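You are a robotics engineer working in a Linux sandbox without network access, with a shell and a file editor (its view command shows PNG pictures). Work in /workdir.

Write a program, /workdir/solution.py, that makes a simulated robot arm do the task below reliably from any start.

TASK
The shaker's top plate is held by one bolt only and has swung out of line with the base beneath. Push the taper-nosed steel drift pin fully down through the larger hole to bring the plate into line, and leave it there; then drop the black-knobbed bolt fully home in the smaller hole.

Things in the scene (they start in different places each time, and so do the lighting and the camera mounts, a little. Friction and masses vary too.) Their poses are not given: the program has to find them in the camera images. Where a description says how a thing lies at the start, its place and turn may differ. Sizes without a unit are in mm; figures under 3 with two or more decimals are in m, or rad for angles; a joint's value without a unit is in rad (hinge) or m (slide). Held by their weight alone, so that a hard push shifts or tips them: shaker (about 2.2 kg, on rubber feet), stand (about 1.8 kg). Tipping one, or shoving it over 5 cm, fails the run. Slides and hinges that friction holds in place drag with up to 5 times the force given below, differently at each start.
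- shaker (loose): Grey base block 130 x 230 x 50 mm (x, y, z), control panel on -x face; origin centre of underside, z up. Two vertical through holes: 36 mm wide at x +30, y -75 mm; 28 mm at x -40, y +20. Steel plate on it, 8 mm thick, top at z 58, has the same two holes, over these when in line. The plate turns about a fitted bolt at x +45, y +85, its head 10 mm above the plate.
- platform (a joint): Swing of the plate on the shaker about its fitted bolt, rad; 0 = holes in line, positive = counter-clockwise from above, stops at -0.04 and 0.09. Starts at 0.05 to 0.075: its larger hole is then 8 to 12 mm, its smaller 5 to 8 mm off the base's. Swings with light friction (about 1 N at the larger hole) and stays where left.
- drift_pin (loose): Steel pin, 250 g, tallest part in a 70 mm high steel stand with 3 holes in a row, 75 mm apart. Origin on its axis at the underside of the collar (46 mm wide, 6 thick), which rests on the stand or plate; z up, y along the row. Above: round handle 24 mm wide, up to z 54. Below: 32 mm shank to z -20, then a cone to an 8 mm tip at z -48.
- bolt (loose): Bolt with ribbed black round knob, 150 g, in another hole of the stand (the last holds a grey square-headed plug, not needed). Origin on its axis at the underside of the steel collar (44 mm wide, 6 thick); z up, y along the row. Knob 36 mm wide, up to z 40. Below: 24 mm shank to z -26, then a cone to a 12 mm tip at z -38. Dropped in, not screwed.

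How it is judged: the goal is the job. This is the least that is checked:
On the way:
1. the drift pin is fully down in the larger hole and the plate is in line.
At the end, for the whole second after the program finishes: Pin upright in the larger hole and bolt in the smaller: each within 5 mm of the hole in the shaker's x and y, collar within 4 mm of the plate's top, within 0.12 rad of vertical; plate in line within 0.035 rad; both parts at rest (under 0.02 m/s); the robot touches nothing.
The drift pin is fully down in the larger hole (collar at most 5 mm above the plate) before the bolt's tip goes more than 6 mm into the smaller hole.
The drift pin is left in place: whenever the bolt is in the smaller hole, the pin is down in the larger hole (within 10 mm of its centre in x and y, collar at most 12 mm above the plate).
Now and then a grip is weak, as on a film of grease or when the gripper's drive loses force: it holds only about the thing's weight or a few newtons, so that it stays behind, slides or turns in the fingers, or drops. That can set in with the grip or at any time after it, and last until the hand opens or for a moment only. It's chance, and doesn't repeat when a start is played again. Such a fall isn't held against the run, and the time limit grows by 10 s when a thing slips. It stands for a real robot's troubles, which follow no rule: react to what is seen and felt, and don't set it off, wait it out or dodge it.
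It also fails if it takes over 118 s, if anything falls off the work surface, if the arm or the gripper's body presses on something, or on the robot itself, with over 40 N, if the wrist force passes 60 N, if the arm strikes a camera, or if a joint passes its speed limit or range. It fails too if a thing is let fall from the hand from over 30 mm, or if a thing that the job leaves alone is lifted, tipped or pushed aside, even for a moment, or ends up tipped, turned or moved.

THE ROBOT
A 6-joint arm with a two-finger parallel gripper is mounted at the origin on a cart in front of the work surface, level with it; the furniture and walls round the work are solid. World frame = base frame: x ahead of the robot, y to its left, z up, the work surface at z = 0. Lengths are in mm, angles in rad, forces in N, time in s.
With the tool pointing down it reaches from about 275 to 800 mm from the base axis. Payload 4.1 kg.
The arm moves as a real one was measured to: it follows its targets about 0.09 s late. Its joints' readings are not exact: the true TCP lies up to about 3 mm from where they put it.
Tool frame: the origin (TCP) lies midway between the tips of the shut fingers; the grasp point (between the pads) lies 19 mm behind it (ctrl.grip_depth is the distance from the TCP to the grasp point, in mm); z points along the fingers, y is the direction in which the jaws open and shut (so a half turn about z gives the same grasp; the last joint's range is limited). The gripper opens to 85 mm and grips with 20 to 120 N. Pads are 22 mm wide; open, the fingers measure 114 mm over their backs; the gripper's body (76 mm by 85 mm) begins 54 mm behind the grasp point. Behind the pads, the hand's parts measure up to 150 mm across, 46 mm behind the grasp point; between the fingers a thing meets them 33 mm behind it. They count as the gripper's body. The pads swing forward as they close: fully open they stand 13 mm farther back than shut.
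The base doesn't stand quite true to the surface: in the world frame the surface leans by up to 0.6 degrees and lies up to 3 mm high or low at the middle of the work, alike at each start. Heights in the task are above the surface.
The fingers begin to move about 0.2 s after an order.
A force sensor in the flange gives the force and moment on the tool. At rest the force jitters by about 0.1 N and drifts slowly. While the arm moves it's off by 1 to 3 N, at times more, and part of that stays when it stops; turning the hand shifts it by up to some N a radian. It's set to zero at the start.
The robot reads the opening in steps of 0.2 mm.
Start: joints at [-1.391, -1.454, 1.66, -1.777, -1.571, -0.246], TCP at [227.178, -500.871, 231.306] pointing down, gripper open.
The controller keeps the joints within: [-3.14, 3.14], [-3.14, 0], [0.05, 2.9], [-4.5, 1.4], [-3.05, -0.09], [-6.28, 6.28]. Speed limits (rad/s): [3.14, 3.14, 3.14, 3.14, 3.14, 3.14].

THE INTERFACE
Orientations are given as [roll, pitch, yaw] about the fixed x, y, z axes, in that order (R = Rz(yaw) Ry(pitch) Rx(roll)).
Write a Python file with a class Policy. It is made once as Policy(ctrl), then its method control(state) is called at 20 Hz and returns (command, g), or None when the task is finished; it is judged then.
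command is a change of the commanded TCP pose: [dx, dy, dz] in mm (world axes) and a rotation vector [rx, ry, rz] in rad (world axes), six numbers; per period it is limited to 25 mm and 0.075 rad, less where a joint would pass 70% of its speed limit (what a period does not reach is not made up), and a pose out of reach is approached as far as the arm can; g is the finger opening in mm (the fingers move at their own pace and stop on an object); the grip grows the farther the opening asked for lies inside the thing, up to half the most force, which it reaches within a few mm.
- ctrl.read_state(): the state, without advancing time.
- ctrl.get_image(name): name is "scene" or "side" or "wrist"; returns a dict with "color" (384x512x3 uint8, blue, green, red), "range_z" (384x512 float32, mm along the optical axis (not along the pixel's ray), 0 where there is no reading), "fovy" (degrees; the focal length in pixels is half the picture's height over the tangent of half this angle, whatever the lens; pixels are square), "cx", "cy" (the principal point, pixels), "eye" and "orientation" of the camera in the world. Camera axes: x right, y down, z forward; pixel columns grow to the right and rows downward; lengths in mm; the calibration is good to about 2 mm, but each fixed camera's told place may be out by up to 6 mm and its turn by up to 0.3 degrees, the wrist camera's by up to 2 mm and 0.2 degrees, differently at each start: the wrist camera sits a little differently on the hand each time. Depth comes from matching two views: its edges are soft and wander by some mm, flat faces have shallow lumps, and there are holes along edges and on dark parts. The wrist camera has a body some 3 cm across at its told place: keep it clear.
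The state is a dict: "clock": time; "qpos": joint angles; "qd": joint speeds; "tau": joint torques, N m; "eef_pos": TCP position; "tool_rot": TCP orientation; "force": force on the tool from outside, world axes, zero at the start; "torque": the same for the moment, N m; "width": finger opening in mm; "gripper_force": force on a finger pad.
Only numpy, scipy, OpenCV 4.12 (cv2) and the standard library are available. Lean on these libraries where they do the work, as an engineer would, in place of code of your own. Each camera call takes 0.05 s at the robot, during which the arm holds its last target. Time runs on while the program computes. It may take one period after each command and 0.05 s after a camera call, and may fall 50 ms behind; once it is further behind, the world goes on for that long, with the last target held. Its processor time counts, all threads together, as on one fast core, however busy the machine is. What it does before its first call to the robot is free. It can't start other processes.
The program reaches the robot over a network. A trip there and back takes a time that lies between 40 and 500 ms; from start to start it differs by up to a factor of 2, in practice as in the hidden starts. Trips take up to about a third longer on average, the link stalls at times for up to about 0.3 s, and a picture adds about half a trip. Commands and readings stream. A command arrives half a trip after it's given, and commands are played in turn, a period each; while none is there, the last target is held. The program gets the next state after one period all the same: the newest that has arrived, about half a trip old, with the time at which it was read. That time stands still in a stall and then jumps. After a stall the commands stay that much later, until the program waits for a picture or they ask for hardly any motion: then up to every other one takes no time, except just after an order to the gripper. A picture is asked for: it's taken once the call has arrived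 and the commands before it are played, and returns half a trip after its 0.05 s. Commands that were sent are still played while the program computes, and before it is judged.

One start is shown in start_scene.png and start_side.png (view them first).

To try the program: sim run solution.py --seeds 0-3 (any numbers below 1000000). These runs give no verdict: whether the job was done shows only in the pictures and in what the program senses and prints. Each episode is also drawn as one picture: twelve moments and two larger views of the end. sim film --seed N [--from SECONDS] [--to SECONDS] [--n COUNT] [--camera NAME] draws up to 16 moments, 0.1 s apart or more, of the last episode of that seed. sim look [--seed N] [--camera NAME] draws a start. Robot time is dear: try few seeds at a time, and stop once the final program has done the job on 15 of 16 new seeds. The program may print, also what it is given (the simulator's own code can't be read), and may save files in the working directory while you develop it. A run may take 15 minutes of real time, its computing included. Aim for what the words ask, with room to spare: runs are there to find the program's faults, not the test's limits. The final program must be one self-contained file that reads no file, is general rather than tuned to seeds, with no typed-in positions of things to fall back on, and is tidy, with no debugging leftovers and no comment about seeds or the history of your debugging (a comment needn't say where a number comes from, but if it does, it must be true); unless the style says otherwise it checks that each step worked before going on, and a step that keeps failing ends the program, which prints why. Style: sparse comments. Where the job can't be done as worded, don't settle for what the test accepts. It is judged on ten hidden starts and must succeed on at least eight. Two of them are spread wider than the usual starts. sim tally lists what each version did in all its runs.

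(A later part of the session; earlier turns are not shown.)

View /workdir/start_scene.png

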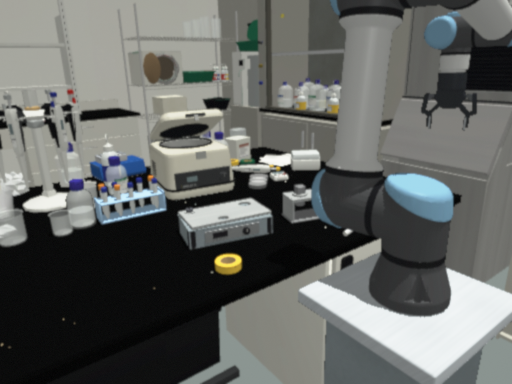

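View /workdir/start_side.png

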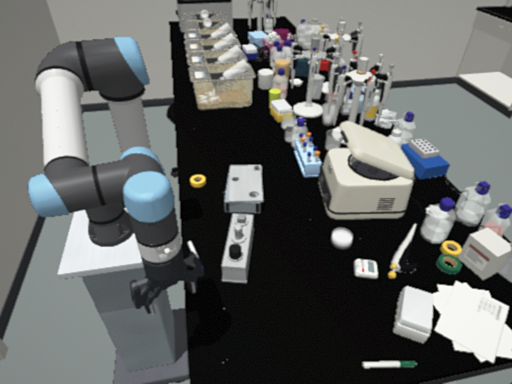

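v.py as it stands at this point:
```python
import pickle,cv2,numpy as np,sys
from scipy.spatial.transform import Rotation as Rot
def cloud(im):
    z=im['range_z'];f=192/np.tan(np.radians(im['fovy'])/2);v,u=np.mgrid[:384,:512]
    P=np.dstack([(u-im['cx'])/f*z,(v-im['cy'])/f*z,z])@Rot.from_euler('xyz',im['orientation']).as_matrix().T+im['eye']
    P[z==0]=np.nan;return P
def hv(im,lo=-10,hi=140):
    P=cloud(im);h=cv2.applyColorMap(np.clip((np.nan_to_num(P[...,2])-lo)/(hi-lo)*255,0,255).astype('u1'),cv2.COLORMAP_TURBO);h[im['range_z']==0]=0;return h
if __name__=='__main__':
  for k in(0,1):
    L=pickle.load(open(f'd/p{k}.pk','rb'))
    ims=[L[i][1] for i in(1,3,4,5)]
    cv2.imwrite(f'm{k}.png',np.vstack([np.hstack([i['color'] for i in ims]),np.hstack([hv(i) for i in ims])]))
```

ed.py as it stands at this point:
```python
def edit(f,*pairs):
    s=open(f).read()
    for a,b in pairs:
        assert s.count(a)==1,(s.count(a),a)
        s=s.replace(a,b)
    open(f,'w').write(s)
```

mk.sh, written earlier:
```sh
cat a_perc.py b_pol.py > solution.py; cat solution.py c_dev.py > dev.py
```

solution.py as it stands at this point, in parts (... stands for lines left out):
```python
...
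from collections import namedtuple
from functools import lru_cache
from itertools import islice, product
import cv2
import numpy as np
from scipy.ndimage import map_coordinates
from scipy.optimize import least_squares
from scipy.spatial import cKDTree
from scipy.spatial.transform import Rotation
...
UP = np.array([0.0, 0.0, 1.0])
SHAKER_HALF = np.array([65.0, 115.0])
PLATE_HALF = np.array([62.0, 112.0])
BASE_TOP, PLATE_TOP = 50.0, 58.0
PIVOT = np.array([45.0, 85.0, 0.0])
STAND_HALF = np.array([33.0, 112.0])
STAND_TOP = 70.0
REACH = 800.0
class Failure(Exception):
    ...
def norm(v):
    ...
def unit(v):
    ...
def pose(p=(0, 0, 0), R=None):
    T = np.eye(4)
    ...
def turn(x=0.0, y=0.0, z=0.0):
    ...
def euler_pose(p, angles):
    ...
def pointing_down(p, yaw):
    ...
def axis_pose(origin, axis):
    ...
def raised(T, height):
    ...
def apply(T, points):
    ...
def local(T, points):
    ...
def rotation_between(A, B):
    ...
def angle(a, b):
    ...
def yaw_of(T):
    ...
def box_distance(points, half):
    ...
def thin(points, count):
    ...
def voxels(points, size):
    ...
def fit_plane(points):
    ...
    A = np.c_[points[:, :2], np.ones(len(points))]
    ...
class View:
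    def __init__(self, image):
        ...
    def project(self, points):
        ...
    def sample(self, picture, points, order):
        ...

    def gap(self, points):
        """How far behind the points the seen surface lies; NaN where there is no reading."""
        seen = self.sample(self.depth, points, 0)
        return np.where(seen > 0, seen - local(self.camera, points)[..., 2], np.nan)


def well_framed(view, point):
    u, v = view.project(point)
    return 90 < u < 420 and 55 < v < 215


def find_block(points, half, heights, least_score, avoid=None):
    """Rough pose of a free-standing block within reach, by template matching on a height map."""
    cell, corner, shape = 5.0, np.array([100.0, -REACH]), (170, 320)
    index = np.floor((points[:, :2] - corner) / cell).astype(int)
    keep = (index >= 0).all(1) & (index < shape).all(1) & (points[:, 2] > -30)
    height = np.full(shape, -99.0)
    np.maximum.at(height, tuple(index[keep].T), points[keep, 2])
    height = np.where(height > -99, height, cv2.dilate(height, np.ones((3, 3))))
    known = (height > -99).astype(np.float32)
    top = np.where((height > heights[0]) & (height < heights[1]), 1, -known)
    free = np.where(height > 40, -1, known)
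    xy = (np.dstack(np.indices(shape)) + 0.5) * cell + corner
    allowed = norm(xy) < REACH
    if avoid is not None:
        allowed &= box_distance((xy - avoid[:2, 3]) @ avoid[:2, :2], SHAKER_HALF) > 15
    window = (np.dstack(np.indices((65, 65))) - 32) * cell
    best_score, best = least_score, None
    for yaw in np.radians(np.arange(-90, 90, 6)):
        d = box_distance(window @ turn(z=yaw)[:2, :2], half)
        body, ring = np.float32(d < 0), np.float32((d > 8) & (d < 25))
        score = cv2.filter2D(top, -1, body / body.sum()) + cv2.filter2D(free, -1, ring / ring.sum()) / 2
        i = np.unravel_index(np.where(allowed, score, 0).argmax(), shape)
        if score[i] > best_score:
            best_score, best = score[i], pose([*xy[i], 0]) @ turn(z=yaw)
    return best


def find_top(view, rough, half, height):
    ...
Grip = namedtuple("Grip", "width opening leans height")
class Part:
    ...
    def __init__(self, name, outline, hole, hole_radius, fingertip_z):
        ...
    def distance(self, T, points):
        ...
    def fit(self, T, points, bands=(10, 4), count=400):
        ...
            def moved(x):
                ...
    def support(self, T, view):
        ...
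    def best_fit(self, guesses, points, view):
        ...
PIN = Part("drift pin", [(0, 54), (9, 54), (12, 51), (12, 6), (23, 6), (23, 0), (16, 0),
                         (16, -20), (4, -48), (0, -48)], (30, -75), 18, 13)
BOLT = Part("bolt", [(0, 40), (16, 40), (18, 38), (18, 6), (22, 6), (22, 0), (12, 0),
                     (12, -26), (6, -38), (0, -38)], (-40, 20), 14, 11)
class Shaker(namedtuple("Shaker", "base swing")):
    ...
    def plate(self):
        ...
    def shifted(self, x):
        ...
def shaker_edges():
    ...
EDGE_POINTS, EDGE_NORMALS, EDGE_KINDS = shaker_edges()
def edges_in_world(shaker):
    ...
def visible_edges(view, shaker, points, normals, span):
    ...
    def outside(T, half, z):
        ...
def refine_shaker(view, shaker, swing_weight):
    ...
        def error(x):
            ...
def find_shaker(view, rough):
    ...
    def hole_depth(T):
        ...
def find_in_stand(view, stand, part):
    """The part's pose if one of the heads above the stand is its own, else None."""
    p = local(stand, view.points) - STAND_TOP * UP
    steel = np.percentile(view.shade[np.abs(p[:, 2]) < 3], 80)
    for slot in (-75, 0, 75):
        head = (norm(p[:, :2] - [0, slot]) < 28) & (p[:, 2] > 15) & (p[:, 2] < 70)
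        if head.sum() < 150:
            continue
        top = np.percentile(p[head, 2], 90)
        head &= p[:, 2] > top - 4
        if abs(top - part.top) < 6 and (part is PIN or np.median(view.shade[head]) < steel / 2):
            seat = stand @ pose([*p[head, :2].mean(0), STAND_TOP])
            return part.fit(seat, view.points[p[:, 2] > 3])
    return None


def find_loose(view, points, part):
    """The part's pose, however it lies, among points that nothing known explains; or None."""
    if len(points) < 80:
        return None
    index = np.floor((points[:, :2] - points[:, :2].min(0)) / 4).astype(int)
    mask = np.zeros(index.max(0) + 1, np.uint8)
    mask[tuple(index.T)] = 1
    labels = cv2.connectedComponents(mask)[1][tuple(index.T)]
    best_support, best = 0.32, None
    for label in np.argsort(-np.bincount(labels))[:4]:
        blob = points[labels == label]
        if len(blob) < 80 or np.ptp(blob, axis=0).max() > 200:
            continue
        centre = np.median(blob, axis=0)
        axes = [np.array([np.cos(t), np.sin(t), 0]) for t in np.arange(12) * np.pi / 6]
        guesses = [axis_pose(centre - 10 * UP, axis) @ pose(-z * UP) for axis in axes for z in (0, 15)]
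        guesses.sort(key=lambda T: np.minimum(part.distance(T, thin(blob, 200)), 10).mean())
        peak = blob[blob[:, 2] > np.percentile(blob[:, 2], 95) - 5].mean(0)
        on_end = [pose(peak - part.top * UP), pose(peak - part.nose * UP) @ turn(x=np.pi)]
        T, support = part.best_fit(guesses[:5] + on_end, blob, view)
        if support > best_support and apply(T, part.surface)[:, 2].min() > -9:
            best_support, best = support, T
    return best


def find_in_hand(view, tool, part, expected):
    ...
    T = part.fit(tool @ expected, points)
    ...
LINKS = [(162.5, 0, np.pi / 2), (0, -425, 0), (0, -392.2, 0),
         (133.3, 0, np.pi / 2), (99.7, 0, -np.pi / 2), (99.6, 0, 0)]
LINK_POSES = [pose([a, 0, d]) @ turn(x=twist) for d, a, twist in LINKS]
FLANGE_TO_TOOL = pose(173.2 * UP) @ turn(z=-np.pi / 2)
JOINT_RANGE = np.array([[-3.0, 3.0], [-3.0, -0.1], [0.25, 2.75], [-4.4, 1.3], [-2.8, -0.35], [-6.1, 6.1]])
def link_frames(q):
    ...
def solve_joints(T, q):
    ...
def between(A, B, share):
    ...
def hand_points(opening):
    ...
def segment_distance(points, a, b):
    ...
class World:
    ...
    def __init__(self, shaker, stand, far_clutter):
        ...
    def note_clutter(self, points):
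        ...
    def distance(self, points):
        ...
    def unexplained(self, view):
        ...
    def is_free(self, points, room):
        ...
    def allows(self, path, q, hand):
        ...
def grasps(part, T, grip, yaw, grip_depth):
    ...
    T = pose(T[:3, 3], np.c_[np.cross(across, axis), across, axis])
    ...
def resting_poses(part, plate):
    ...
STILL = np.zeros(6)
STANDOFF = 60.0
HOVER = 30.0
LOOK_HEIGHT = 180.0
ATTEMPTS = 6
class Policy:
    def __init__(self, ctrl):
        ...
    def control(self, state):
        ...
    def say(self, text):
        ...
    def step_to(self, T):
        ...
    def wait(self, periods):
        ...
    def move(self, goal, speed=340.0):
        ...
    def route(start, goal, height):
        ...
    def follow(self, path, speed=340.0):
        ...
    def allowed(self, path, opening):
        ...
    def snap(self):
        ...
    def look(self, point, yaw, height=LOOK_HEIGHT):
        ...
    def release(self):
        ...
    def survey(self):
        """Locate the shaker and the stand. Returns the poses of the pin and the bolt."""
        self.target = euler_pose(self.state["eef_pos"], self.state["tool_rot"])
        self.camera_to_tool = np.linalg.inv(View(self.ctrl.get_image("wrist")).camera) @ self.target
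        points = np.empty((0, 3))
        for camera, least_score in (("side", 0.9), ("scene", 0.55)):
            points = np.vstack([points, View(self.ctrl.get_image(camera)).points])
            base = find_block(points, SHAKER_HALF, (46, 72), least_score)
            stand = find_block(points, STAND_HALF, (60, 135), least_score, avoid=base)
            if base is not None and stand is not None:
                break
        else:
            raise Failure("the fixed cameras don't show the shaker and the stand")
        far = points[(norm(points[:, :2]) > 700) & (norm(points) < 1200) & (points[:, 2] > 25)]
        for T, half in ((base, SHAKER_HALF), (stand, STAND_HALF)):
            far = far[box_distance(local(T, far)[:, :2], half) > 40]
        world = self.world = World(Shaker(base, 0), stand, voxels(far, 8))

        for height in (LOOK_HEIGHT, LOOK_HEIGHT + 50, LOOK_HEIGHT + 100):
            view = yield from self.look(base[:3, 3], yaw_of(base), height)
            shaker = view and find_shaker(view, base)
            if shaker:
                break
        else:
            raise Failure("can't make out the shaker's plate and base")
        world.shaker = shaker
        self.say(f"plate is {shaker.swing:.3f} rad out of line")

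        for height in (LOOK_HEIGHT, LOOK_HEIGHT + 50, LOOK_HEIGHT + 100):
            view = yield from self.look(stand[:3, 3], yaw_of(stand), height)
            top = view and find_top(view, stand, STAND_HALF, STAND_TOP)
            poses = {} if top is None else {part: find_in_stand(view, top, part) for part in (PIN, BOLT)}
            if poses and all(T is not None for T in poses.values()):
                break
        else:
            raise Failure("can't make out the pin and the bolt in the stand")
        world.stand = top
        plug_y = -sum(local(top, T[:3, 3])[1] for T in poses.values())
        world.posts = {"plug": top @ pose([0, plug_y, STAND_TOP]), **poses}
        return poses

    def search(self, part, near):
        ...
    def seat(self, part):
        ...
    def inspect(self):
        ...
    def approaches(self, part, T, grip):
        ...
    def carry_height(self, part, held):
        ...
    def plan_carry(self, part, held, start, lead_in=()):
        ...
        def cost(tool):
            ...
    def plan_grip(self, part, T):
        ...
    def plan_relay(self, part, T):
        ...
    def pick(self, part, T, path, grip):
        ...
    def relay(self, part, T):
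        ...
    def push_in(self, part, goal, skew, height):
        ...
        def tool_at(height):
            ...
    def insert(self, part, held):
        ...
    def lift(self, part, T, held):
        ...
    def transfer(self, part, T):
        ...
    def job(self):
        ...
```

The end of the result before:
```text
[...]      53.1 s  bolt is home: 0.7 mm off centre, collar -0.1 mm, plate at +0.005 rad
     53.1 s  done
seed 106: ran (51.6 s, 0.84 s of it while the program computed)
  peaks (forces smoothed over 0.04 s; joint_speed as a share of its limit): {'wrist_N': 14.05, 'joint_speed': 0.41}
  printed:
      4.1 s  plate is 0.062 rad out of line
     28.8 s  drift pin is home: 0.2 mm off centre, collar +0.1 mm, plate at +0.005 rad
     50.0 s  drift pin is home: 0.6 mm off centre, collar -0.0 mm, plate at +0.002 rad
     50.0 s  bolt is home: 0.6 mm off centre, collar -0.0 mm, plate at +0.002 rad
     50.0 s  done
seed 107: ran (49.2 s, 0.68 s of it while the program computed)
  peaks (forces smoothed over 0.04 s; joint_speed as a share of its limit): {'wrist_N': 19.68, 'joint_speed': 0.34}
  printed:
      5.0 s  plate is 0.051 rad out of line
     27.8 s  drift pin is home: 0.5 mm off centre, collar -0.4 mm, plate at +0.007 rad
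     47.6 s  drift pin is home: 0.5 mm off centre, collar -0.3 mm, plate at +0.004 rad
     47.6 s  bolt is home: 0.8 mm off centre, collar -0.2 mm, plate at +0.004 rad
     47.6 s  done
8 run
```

```bash
cd /workdir; sim run dev.py --seeds 103 | tail -5; f=$(ls -t d/*|head -1); cat > t12.py <<E
from v import *
import solution as S
L=pickle.load(open('$f','rb'));r=[]
for i in(1,2):
    P=S.View(L[i][1]).points
    a=((P[:,0]-150)/5).astype(int);b=((P[:,1]+600)/5).astype(int);m=(a>=0)&(a<170)&(b>=0)&(b<240)&(P[:,2]>-30)
    H=np.full((170,240),-50.);np.maximum.at(H,(a[m],b[m]),P[m,2])
    h=cv2.applyColorMap(np.clip((H+10)/150*255,0,255).astype('u1'),cv2.COLORMAP_TURBO);h[H==-50]=0
    r.append(np.vstack([cv2.resize(L[i][1]['color'],(768,576)),cv2.resize(h,(768,544),interpolation=0)]))
cv2.imwrite('m.png',np.hstack(r))
E
python3 t12.py
```

View /workdir/m.png

```text
  peaks (forces smoothed over 0.04 s; joint_speed as a share of its limit): {'wrist_N': 0.02, 'joint_speed': 0.0}
  printed:
    Stopped: the fixed cameras don't show the shaker and the stand
        d/r20.pk 3
1 run
```

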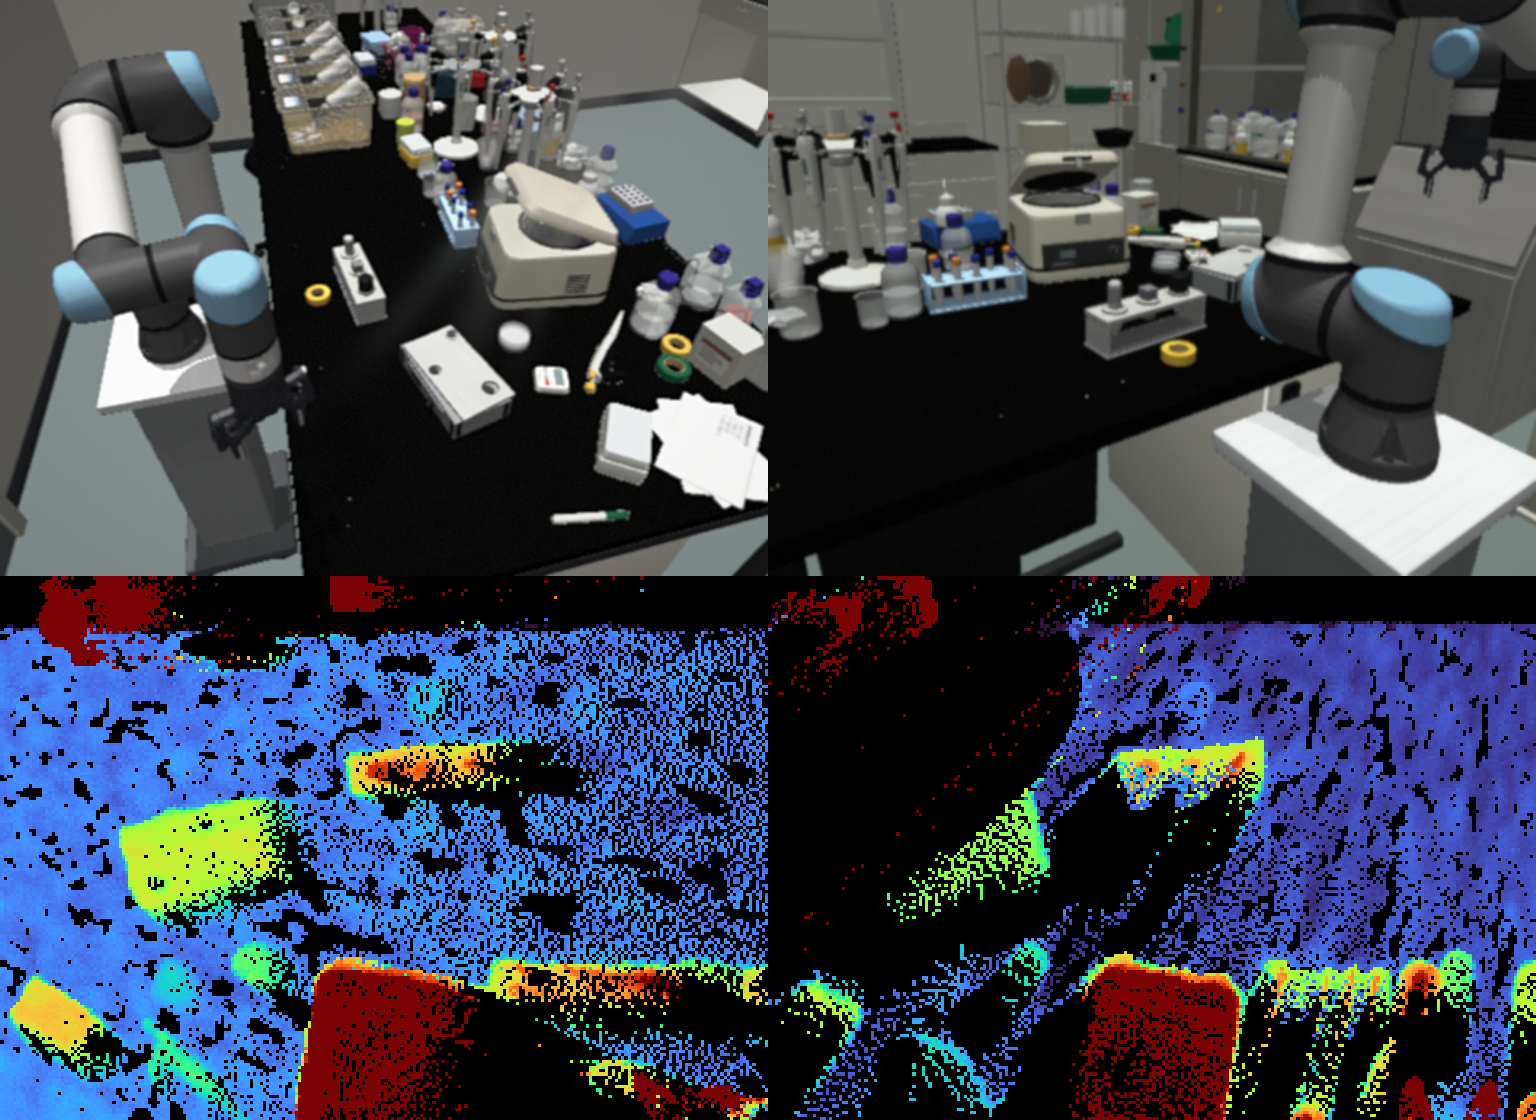

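```bash
cd /workdir; python3 - <<'E'
from ed import edit
edit('a_perc.py',("def well_framed(",'''def levelled(view):
    """A fixed camera's points, moved along their rays so that the bench lies at z = 0."""
    p = view.points[norm(view.points) < 1500]
    bench = p[(p[:, 0] > 300) & (norm(p[:, :2]) < REACH) & (np.abs(p[:, 2]) < 45)]
    if len(bench) < 500:
        return p
    plane = fit_plane(thin(bench, 4000))
    scale = view.eye[2] / (view.eye[2] - p[:, :2] @ plane[:2] - plane[2])
    return view.eye + (p - view.eye) * scale[:, None]


def well_framed('''))
edit('b_pol.py',("View(self.ctrl.get_image(camera)).points","levelled(View(self.ctrl.get_image(camera)))"))
E
sh mk.sh; cat > t13.py <<'E'
import solution as S,re
src=open('solution.py').read().replace("    return best\n\n\ndef find_top","    print(round(float(best_score),2),end=' ');return best\n\n\ndef find_top");exec(src)
import pickle
np.set_printoptions(precision=1,suppress=True)
for f in range(4,21):
    L=pickle.load(open(f'd/r{f}.pk','rb'));v=View(L[1][1]);p=levelled(v)
    b=find_block(p,SHAKER_HALF,(46,72),.3);s=find_block(p,STAND_HALF,(60,135),.3,b)
    q=local(b,p);h=np.median(q[box_distance(q[:,:2],SHAKER_HALF)<-20,2])
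    if f==20: print(b[:3,3],s[:3,3],h);continue
    sh=find_shaker(View(L[2][1]),b);st=find_top(View(L[3][1]),s,STAND_HALF,STAND_TOP);w=View(L[3][1])
    pp=local(st,w.points)-70*UP;steel=np.percentile(w.shade[abs(pp[:,2])<3],80);info=[]
    for y in(-75,0,75):
        m=(norm(pp[:,:2]-[0,y])<28)&(pp[:,2]>15)&(pp[:,2]<70);t=np.percentile(pp[m,2],90);m&=pp[:,2]>t-4;info.append((round(float(t),1),round(float(np.median(w.shade[m])/steel),2)))
    print(f,round(h,1),sh.base[:3,3]-b[:3,3],st[:3,3]-s[:3,3],sorted(info),refine_shaker(View(L[2][1]),sh,.1)[1])
E
python3 t13.py
```

```text
1.24 0.98 4 57.7 [5.7 2.  1.8] [-1.8 -2.8  2.3] [(28.7, 0.71), (40.5, 0.24), (54.4, 0.99)] 243
1.33 1.12 5 57.5 [-3.5  2.8  2.3] [-4.9  0.6  3.1] [(28.5, 0.79), (40.5, 0.33), (54.1, 0.99)] 252
1.32 1.24 6 58.0 [-8.1  0.3  3.5] [-1.8  9.   3.1] [(28.7, 0.41), (40.6, 0.32), (53.9, 0.99)] 219
1.34 1.26 7 58.6 [-0.7  3.   1. ] [-2.7  0.3  1.2] [(28.5, 0.76), (40.6, 0.25), (54.2, 0.6)] 239
1.34 1.26 8 58.6 [-0.7  3.   1. ] [-2.9 -0.3  1.3] [(28.4, 0.76), (40.5, 0.25), (54.2, 0.6)] 243
1.32 1.26 9 57.8 [-10.1  -4.9   3.5] [-7.5 -1.9  3.9] [(28.7, 0.73), (40.3, 0.21), (54.2, 0.97)] 245
1.28 1.25 10 56.3 [-9.  -8.9  2.1] [ 1.  -1.7  0.2] [(28.6, 0.64), (40.6, 0.21), (54.2, 1.0)] 258
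1.26 1.27 11 59.6 [ -3.2 -11.9   1.2] [ 0.6 -5.1 -0.1] [(28.6, 0.84), (40.5, 0.15), (54.3, 0.78)] 229
1.32 0.92 12 59.0 [ 1.6 -3.3  0.8] [11.5 -1.8  1.6] [(28.9, 0.46), (40.9, 0.26), (54.4, 0.63)] 215
1.36 1.21 13 57.9 [ 0.7 -4.8  2.1] [11.2  1.8  0.9] [(28.6, 0.63), (40.7, 0.2), (54.5, 1.0)] 251
1.33 0.92 14 56.6 [-4.6  3.4  2.1] [-5.7 -2.5  2.8] [(28.6, 0.67), (40.5, 0.29), (54.1, 1.0)] 250
1.32 1.25 15 58.6 [7.2 7.8 2.8] [10.3  6.9  2.1] [(28.6, 0.79), (40.6, 0.28), (54.1, 0.98)] 249
1.35 1.28 16 57.5 [-1.7 -4.6  1.6] [ 7.4 -0.2  1.2] [(28.5, 0.45), (40.5, 0.16), (54.0, 0.95)] 248
1.24 1.31 17 59.0 [ 6.2 -2.6  3.7] [8.2 3.1 3.3] [(28.7, 0.87), (40.5, 0.21), (54.3, 0.95)] 263
1.35 1.28 18 57.5 [-1.7 -4.6  1.6] [ 7.3 -0.4  1.2] [(28.4, 0.45), (40.5, 0.16), (54.1, 0.95)] 248
1.39 1.13 19 58.5 [ 0.8 10.2  0.8] [5.7 5.7 1.3] [(28.7, 0.65), (40.5, 0.19), (54.3, 0.99)] 258
1.29 1.16 [ 587.5 -272.5    0. ] [452.5  77.5   0. ] 58.51490574550792
```

```bash
cd /workdir; python3 - <<'E'
from ed import edit
edit('a_perc.py',("< steel / 2)","< 0.7 * steel)"))
E
sh mk.sh; md5sum solution.py; sim run solution.py --seeds 200-207 | grep -v drawn
```

```text
ea0dbc91dfe9d435c3f601cc65110f01  solution.py
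seed 200: ran (47.71 s, 0.92 s of it while the program computed)
  peaks (forces smoothed over 0.04 s; joint_speed as a share of its limit): {'wrist_N': 15.02, 'joint_speed': 0.35}
  printed:
      5.3 s  plate is 0.068 rad out of line
     27.5 s  drift pin is home: 0.1 mm off centre, collar +0.0 mm, plate at +0.015 rad
     46.2 s  drift pin is home: 0.3 mm off centre, collar -0.1 mm, plate at +0.001 rad
     46.2 s  bolt is home: 1.0 mm off centre, collar -0.1 mm, plate at +0.001 rad
     46.2 s  done
seed 201: ran (53.05 s, 0.67 s of it while the program computed)
  peaks (forces smoothed over 0.04 s; joint_speed as a share of its limit): {'wrist_N': 18.88, 'joint_speed': 0.37}
  printed:
      5.1 s  plate is 0.069 rad out of line
     29.6 s  drift pin is home: 0.8 mm off centre, collar -0.1 mm, plate at -0.003 rad
     51.5 s  drift pin is home: 0.2 mm off centre, collar -0.2 mm, plate at +0.005 rad
     51.5 s  bolt is home: 1.6 mm off centre, collar -0.2 mm, plate at +0.005 rad
     51.5 s  done
seed 202: ran (55.41 s, 0.73 s of it while the program computed)
  peaks (forces smoothed over 0.04 s; joint_speed as a share of its limit): {'wrist_N': 18.48, 'joint_speed': 0.39}
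  printed:
      5.2 s  plate is 0.076 rad out of line
     28.7 s  drift pin is home: 0.7 mm off centre, collar -0.1 mm, plate at +0.005 rad
     34.9 s  the grip on the bolt is too weak to lift it
     53.9 s  drift pin is home: 1.3 mm off centre, collar -0.2 mm, plate at +0.003 rad
     53.9 s  bolt is home: 0.5 mm off centre, collar -0.2 mm, plate at +0.003 rad
     53.9 s  done
seed 203: ran (59.93 s, 0.71 s of it while the program computed)
  peaks (forces smoothed over 0.04 s; joint_speed as a share of its limit): {'wrist_N': 16.64, 'joint_speed': 0.39}
  printed:
      5.9 s  plate is 0.066 rad out of line
     34.6 s  drift pin is home: 0.9 mm off centre, collar -0.3 mm, plate at +0.007 rad
     58.0 s  drift pin is home: 1.0 mm off centre, collar -0.4 mm, plate at +0.002 rad
     58.0 s  bolt is home: 1.0 mm off centre, collar -0.2 mm, plate at +0.002 rad
     58.0 s  done
seed 204: ran (57.08 s, 0.87 s of it while the program computed)
  peaks (forces smoothed over 0.04 s; joint_speed as a share of its limit): {'wrist_N': 15.9, 'joint_speed': 0.34}
  printed:
      5.9 s  plate is 0.063 rad out of line
     32.0 s  drift pin is home: 1.8 mm off centre, collar +0.2 mm, plate at -0.005 rad
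     55.4 s  drift pin is home: 1.2 mm off centre, collar +0.2 mm, plate at +0.007 rad
     55.4 s  bolt is home: 1.3 mm off centre, collar +0.1 mm, plate at +0.007 rad
     55.4 s  done
seed 205: ran (60.03 s, 1.2 s of it while the program computed)
  peaks (forces smoothed over 0.04 s; joint_speed as a share of its limit): {'wrist_N': 13.96, 'joint_speed': 0.37}
  printed:
      5.9 s  plate is 0.057 rad out of line
     15.7 s  the grip on the drift pin is too weak to lift it
     37.1 s  drift pin is home: 0.5 mm off centre, collar -0.1 mm, plate at +0.007 rad
     58.5 s  drift pin is home: 0.4 mm off centre, collar -0.3 mm, plate at +0.003 rad
     58.5 s  bolt is home: 0.3 mm off centre, collar -0.2 mm, plate at +0.003 rad
     58.5 s  done
seed 206: ran (47.48 s, 0.89 s of it while the program computed)
  peaks (forces smoothed over 0.04 s; joint_speed as a share of its limit): {'wrist_N': 25.24, 'joint_speed': 0.47}
  printed:
      4.9 s  plate is 0.074 rad out of line
     27.2 s  drift pin is home: 0.7 mm off centre, collar +0.1 mm, plate at +0.006 rad
     46.0 s  drift pin is home: 0.8 mm off centre, collar +0.1 mm, plate at -0.000 rad
     46.0 s  bolt is home: 0.4 mm off centre, collar +0.1 mm, plate at -0.000 rad
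     46.0 s  done
seed 207: ran (60.9 s, 1.15 s of it while the program computed)
  peaks (forces smoothed over 0.04 s; joint_speed as a share of its limit): {'wrist_N': 16.46, 'joint_speed': 0.39}
  printed:
      5.7 s  plate is 0.066 rad out of line
     35.5 s  drift pin is home: 0.5 mm off centre, collar -0.3 mm, plate at +0.005 rad
     59.1 s  drift pin is home: 0.8 mm off centre, collar -0.3 mm, plate at +0.002 rad
     59.1 s  bolt is home: 1.2 mm off centre, collar -0.1 mm, plate at +0.002 rad
     59.1 s  done
8 run
```

```bash
cd /workdir; sim run solution.py --seeds 208-215 | grep -v drawn; python3 -c "
import cv2,glob,numpy as np
t=[]
for s in range(200,216):
    im=cv2.imread(glob.glob(f'pics/film_*_{s}.png')[0])[675:]
    t.append(cv2.resize(np.hstack([im[:,170:480],im[90:,760:1060][:360].repeat(1,0).__array__() if 0 else im[:,760:1080]]),(504,360)))
cv2.imwrite('m.png',np.vstack([np.hstack(t[i:i+4]) for i in range(0,16,4)]))"; sim tally | tail -8
```

View /workdir/m.png

```text
seed 208: ran (53.96 s, 1.08 s of it while the program computed)
  peaks (forces smoothed over 0.04 s; joint_speed as a share of its limit): {'wrist_N': 20.98, 'joint_speed': 0.35}
  printed:
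      5.3 s  plate is 0.079 rad out of line
     30.7 s  drift pin is home: 0.9 mm off centre, collar -0.1 mm, plate at +0.006 rad
     52.4 s  drift pin is home: 0.7 mm off centre, collar -0.0 mm, plate at +0.005 rad
     52.4 s  bolt is home: 1.5 mm off centre, collar +0.1 mm, plate at +0.005 rad
     52.4 s  done
seed 209: ran (53.45 s, 0.71 s of it while the program computed)
  peaks (forces smoothed over 0.04 s; joint_speed as a share of its limit): {'wrist_N': 14.48, 'joint_speed': 0.37}
  printed:
      3.5 s  plate is 0.076 rad out of line
     29.5 s  drift pin is home: 0.5 mm off centre, collar -0.2 mm, plate at +0.006 rad
     51.9 s  drift pin is home: 0.4 mm off centre, collar -0.4 mm, plate at -0.005 rad
     51.9 s  bolt is home: 0.9 mm off centre, collar -0.0 mm, plate at -0.005 rad
     51.9 s  done
seed 210: ran (61.94 s, 1.32 s of it while the program computed)
  peaks (forces smoothed over 0.04 s; joint_speed as a share of its limit): {'wrist_N': 17.68, 'joint_speed': 0.38}
  printed:
      3.9 s  plate is 0.058 rad out of line
     14.5 s  the grip on the drift pin is too weak to lift it
     37.5 s  drift pin is home: 1.0 mm off centre, collar -0.2 mm, plate at +0.005 rad
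     60.3 s  drift pin is home: 0.3 mm off centre, collar -0.3 mm, plate at +0.006 rad
     60.3 s  bolt is home: 0.7 mm off centre, collar +0.1 mm, plate at +0.006 rad
     60.3 s  done
seed 211: ran (55.93 s, 1.18 s of it while the program computed)
  peaks (forces smoothed over 0.04 s; joint_speed as a share of its limit): {'wrist_N': 11.52, 'joint_speed': 0.37}
  printed:
      6.0 s  plate is 0.053 rad out of line
     32.2 s  drift pin is home: 0.3 mm off centre, collar -0.1 mm, plate at +0.010 rad
     54.2 s  drift pin is home: 1.2 mm off centre, collar -0.0 mm, plate at -0.004 rad
     54.2 s  bolt is home: 1.2 mm off centre, collar -0.2 mm, plate at -0.004 rad
     54.2 s  done
seed 212: ran (59.17 s, 1.36 s of it while the program computed)
  peaks (forces smoothed over 0.04 s; joint_speed as a share of its limit): {'wrist_N': 17.86, 'joint_speed': 0.41}
  printed:
      5.2 s  plate is 0.058 rad out of line
     34.3 s  drift pin is home: 1.7 mm off centre, collar +0.3 mm, plate at +0.013 rad
     57.4 s  drift pin is home: 0.6 mm off centre, collar +0.3 mm, plate at +0.006 rad
     57.4 s  bolt is home: 1.3 mm off centre, collar -0.4 mm, plate at +0.006 rad
     57.4 s  done
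seed 213: ran (63.93 s, 1.22 s of it while the program computed)
  peaks (forces smoothed over 0.04 s; joint_speed as a share of its limit): {'wrist_N': 14.34, 'joint_speed': 0.38}
  printed:
      4.4 s  plate is 0.077 rad out of line
     34.7 s  drift pin is home: 1.2 mm off centre, collar -0.2 mm, plate at +0.017 rad
     62.2 s  drift pin is home: 0.9 mm off centre, collar -0.3 mm, plate at -0.004 rad
     62.2 s  bolt is home: 0.3 mm off centre, collar +0.0 mm, plate at -0.004 rad
     62.2 s  done
seed 214: ran (56.64 s, 1.12 s of it while the program computed)
  peaks (forces smoothed over 0.04 s; joint_speed as a share of its limit): {'wrist_N': 19.61, 'joint_speed': 0.34}
  printed:
      5.4 s  plate is 0.072 rad out of line
     31.5 s  drift pin is home: 1.1 mm off centre, collar -0.2 mm, plate at -0.003 rad
     54.9 s  drift pin is home: 1.8 mm off centre, collar -0.3 mm, plate at +0.005 rad
     54.9 s  bolt is home: 1.0 mm off centre, collar -0.5 mm, plate at +0.005 rad
     54.9 s  done
seed 215: ran (54.81 s, 0.98 s of it while the program computed)
  peaks (forces smoothed over 0.04 s; joint_speed as a share of its limit): {'wrist_N': 16.56, 'joint_speed': 0.38}
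  printed:
      5.3 s  plate is 0.074 rad out of line
     32.0 s  drift pin is home: 0.6 mm off centre, collar +0.1 mm, plate at +0.011 rad
     53.2 s  drift pin is home: 0.5 mm off centre, collar +0.2 mm, plate at +0.002 rad
     53.2 s  bolt is home: 1.0 mm off centre, collar -0.4 mm, plate at +0.002 rad
     53.2 s  done
8 run
version 10, drop.py: 1 runs, on seeds 21; peak wrist force 19 N, highest fall 76 mm, largest shift of a thing to be left alone 0 mm
version 11, drop.py: 1 runs, on seeds 22; peak wrist force 12 N, highest fall 31 mm, largest shift of a thing to be left alone 0 mm
version 12, drop.py: 1 runs, on seeds 23; peak wrist force 15 N, highest fall 58 mm, largest shift of a thing to be left alone 0 mm
version 13, drop.py: 1 runs, on seeds 22; peak wrist force 19 N, highest fall 31 mm, largest shift of a thing to be left alone 0 mm
version 14, drop.py: 1 runs, on seeds 24; peak wrist force 18 N, highest fall 45 mm, largest shift of a thing to be left alone 3 mm
version 15, solution.py: 8 runs, on seeds 100-107; peak wrist force 21 N, highest fall 0 mm, largest shift of a thing to be left alone 0 mm
version 16, dev.py: 1 runs, on seeds 103; peak wrist force 0 N, highest fall 0 mm, largest shift of a thing to be left alone 0 mm
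version 17, solution.py as it stands: 16 runs, on seeds 200-215; peak wrist force 25 N, highest fall 31 mm, largest shift of a thing to be left alone 1 mm
```

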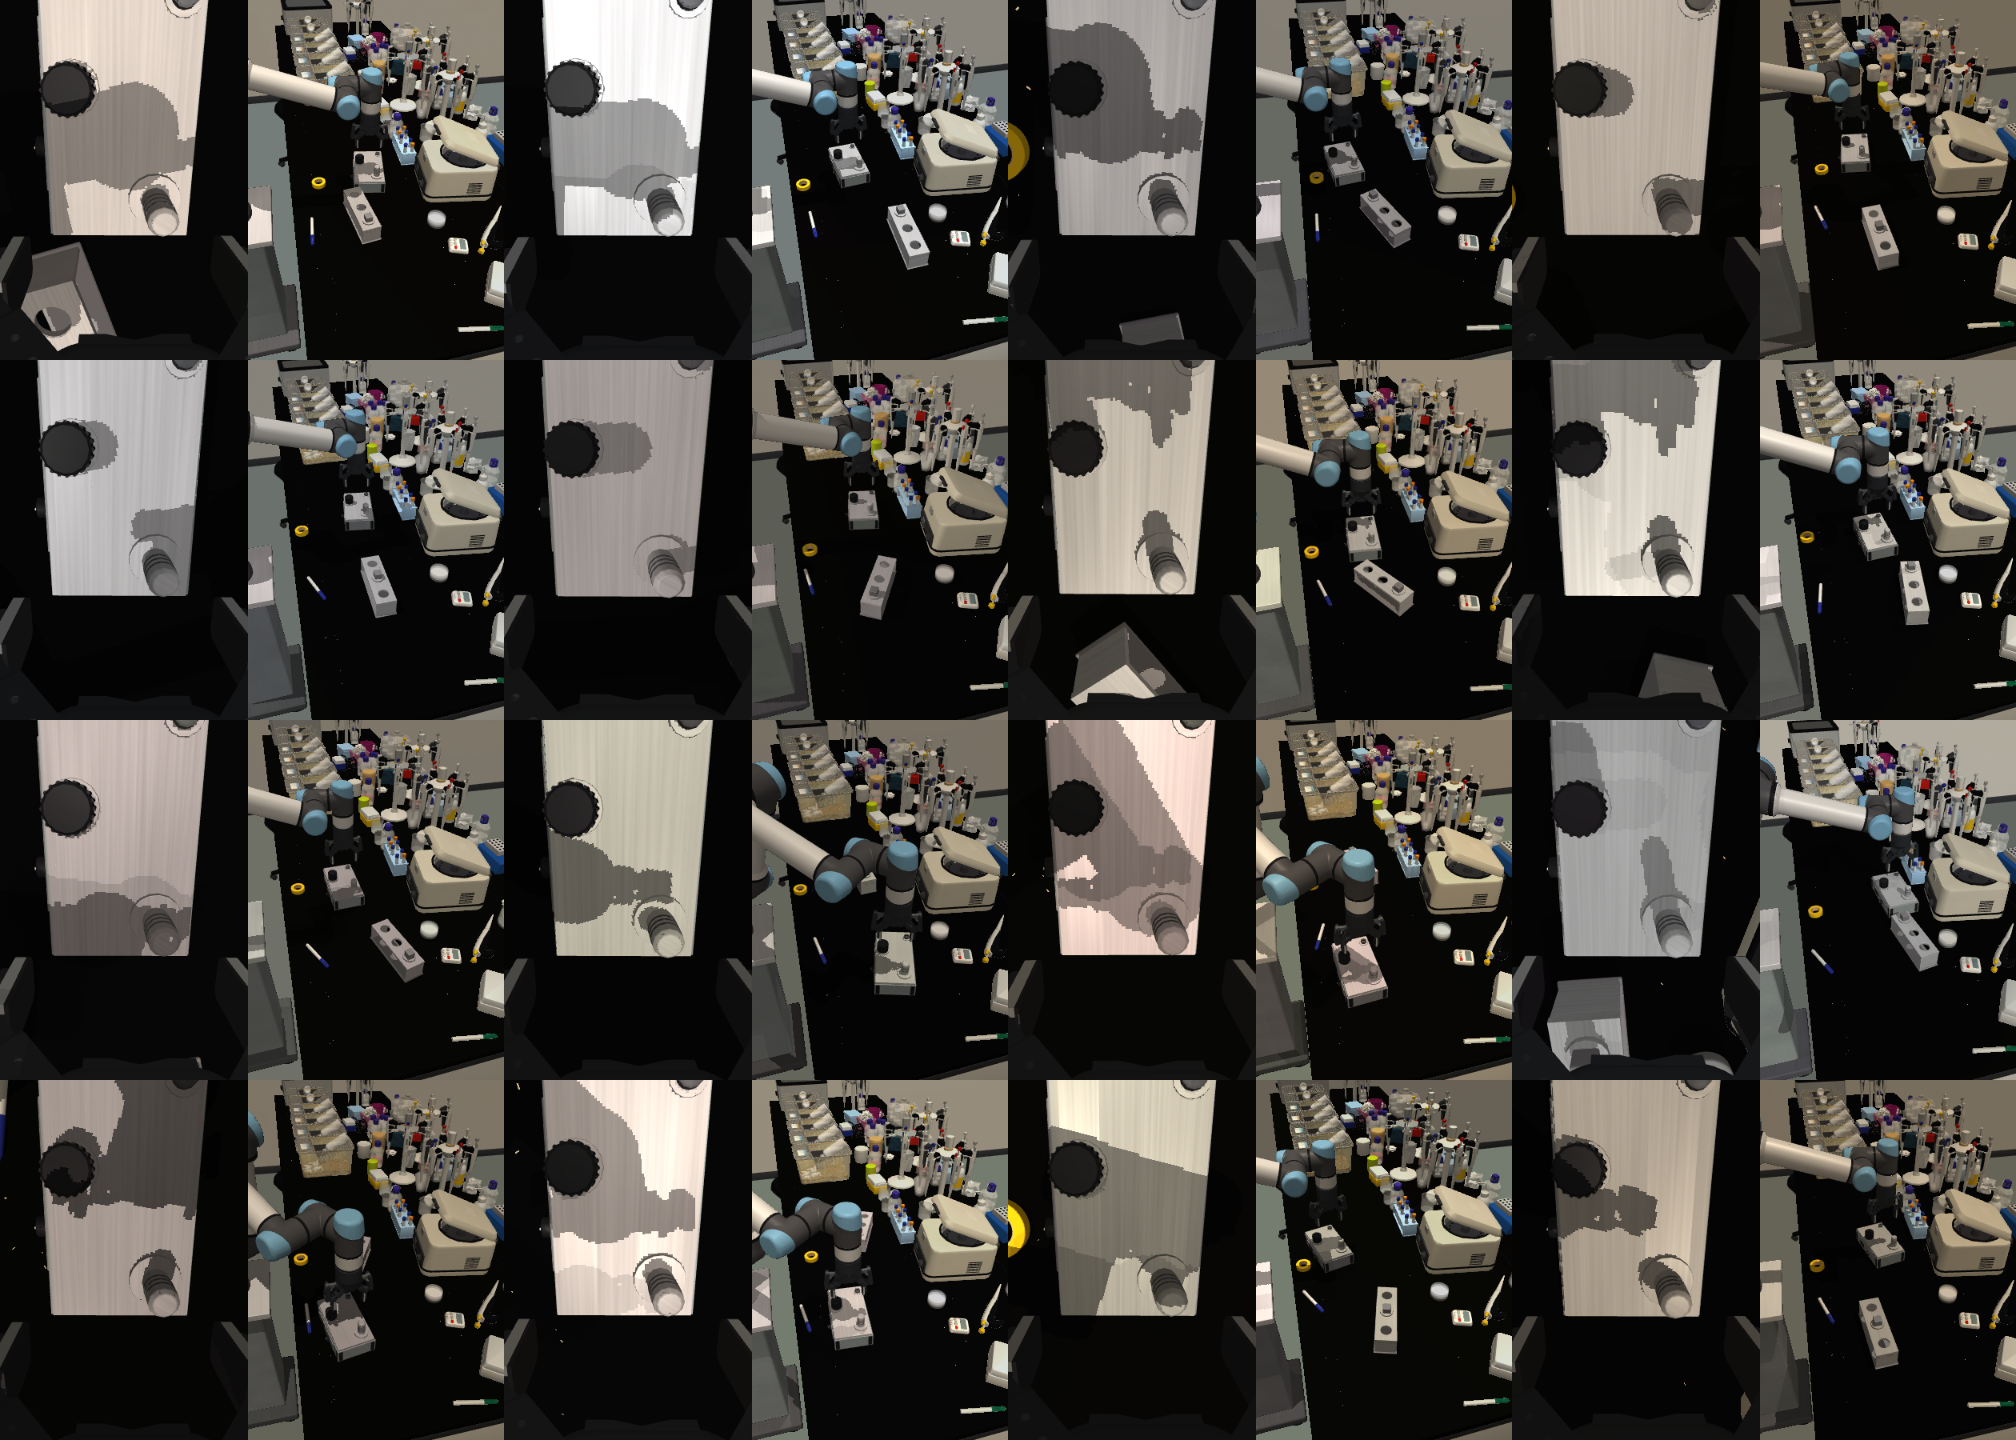

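```bash
cd /workdir; sim tally | head -12; sim film --seed 202 --from 33.0 --to 35.4 --n 16 --camera wrist; sim film --seed 205 --from 13.6 --to 16.2 --n 16 --camera wrist; sim film --seed 210 --from 12.4 --to 15 --n 16 --camera wrist; python3 -c "
import cv2,glob,os,numpy as np
f=sorted(glob.glob('pics/*'),key=os.path.getmtime)[-3:];im=[cv2.imread(x) for x in f];print(f,[i.shape for i in im])
cv2.imwrite('m.png',np.hstack([cv2.resize(i,None,fx=700/i.shape[1],fy=700/i.shape[1],interpolation=cv2.INTER_AREA) for i in im]))"; grep -n "#" solution.py; md5sum solution.py; wc -l solution.py
```

View /workdir/m.png

```text
versions 1-5: 8 runs
version 6, drop.py: 1 runs, on seeds 4; peak wrist force 13 N, highest fall 59 mm, largest shift of a thing to be left alone 0 mm
version 7, drop.py: 1 runs, on seeds 6; peak wrist force 17 N, highest fall 94 mm, largest shift of a thing to be left alone 0 mm
version 8, dev.py: 4 runs, on seeds 10-13; peak wrist force 21 N, highest fall 0 mm, largest shift of a thing to be left alone 0 mm
version 9, drop.py: 1 runs, on seeds 20; peak wrist force 6 N, highest fall 92 mm, largest shift of a thing to be left alone 0 mm
version 10, drop.py: 1 runs, on seeds 21; peak wrist force 19 N, highest fall 76 mm, largest shift of a thing to be left alone 0 mm
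version 11, drop.py: 1 runs, on seeds 22; peak wrist force 12 N, highest fall 31 mm, largest shift of a thing to be left alone 0 mm
version 12, drop.py: 1 runs, on seeds 23; peak wrist force 15 N, highest fall 58 mm, largest shift of a thing to be left alone 0 mm
version 13, drop.py: 1 runs, on seeds 22; peak wrist force 19 N, highest fall 31 mm, largest shift of a thing to be left alone 0 mm
version 14, drop.py: 1 runs, on seeds 24; peak wrist force 18 N, highest fall 45 mm, largest shift of a thing to be left alone 3 mm
version 15, solution.py: 8 runs, on seeds 100-107; peak wrist force 21 N, highest fall 0 mm, largest shift of a thing to be left alone 0 mm
version 16, dev.py: 1 runs, on seeds 103; peak wrist force 0 N, highest fall 0 mm, largest shift of a thing to be left alone 0 mm
picture: /workdir/pics/part_0_202.png
picture: /workdir/pics/part_1_205.png
picture: /workdir/pics/part_2_210.png
['pics/part_0_202.png', 'pics/part_1_205.png', 'pics/part_2_210.png'] [(900, 1200, 3), (900, 1200, 3), (900, 1200, 3)]
32:# ---------------------------------------------------------------- geometry
115:# ---------------------------------------------------------------- perception
216:# leans: degrees between the fingers and the part's axis; height: along it, None for close to the collar
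308:    bleed = 0.4  # bright faces look a little larger than they are
441:# ---------------------------------------------------------------- arm and clearance
590:# ---------------------------------------------------------------- the job
622:    # Motion
692:    # Finding things
774:        # In line, the plate hides the base and is the better guide to the holes.
788:    # Handling
807:            # The pin pushes the plate along the shaker's x, so the pads should face that way.
888:        # Enter between the two holes, then lean on the base's hole so that the plate ends over it.
908:            # Readings come late, so the target's lead over them is what bounds the force.
ea0dbc91dfe9d435c3f601cc65110f01  solution.py
1007 solution.py
```

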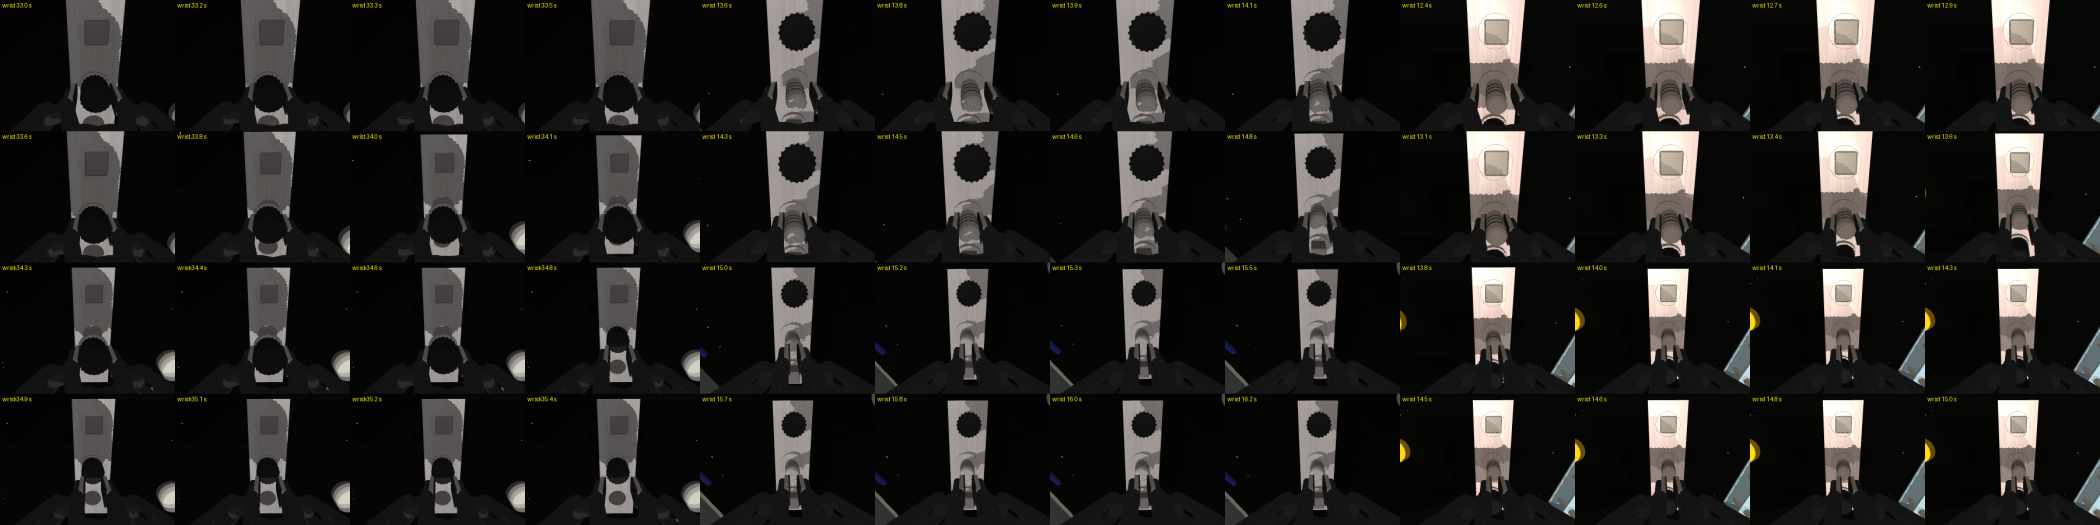

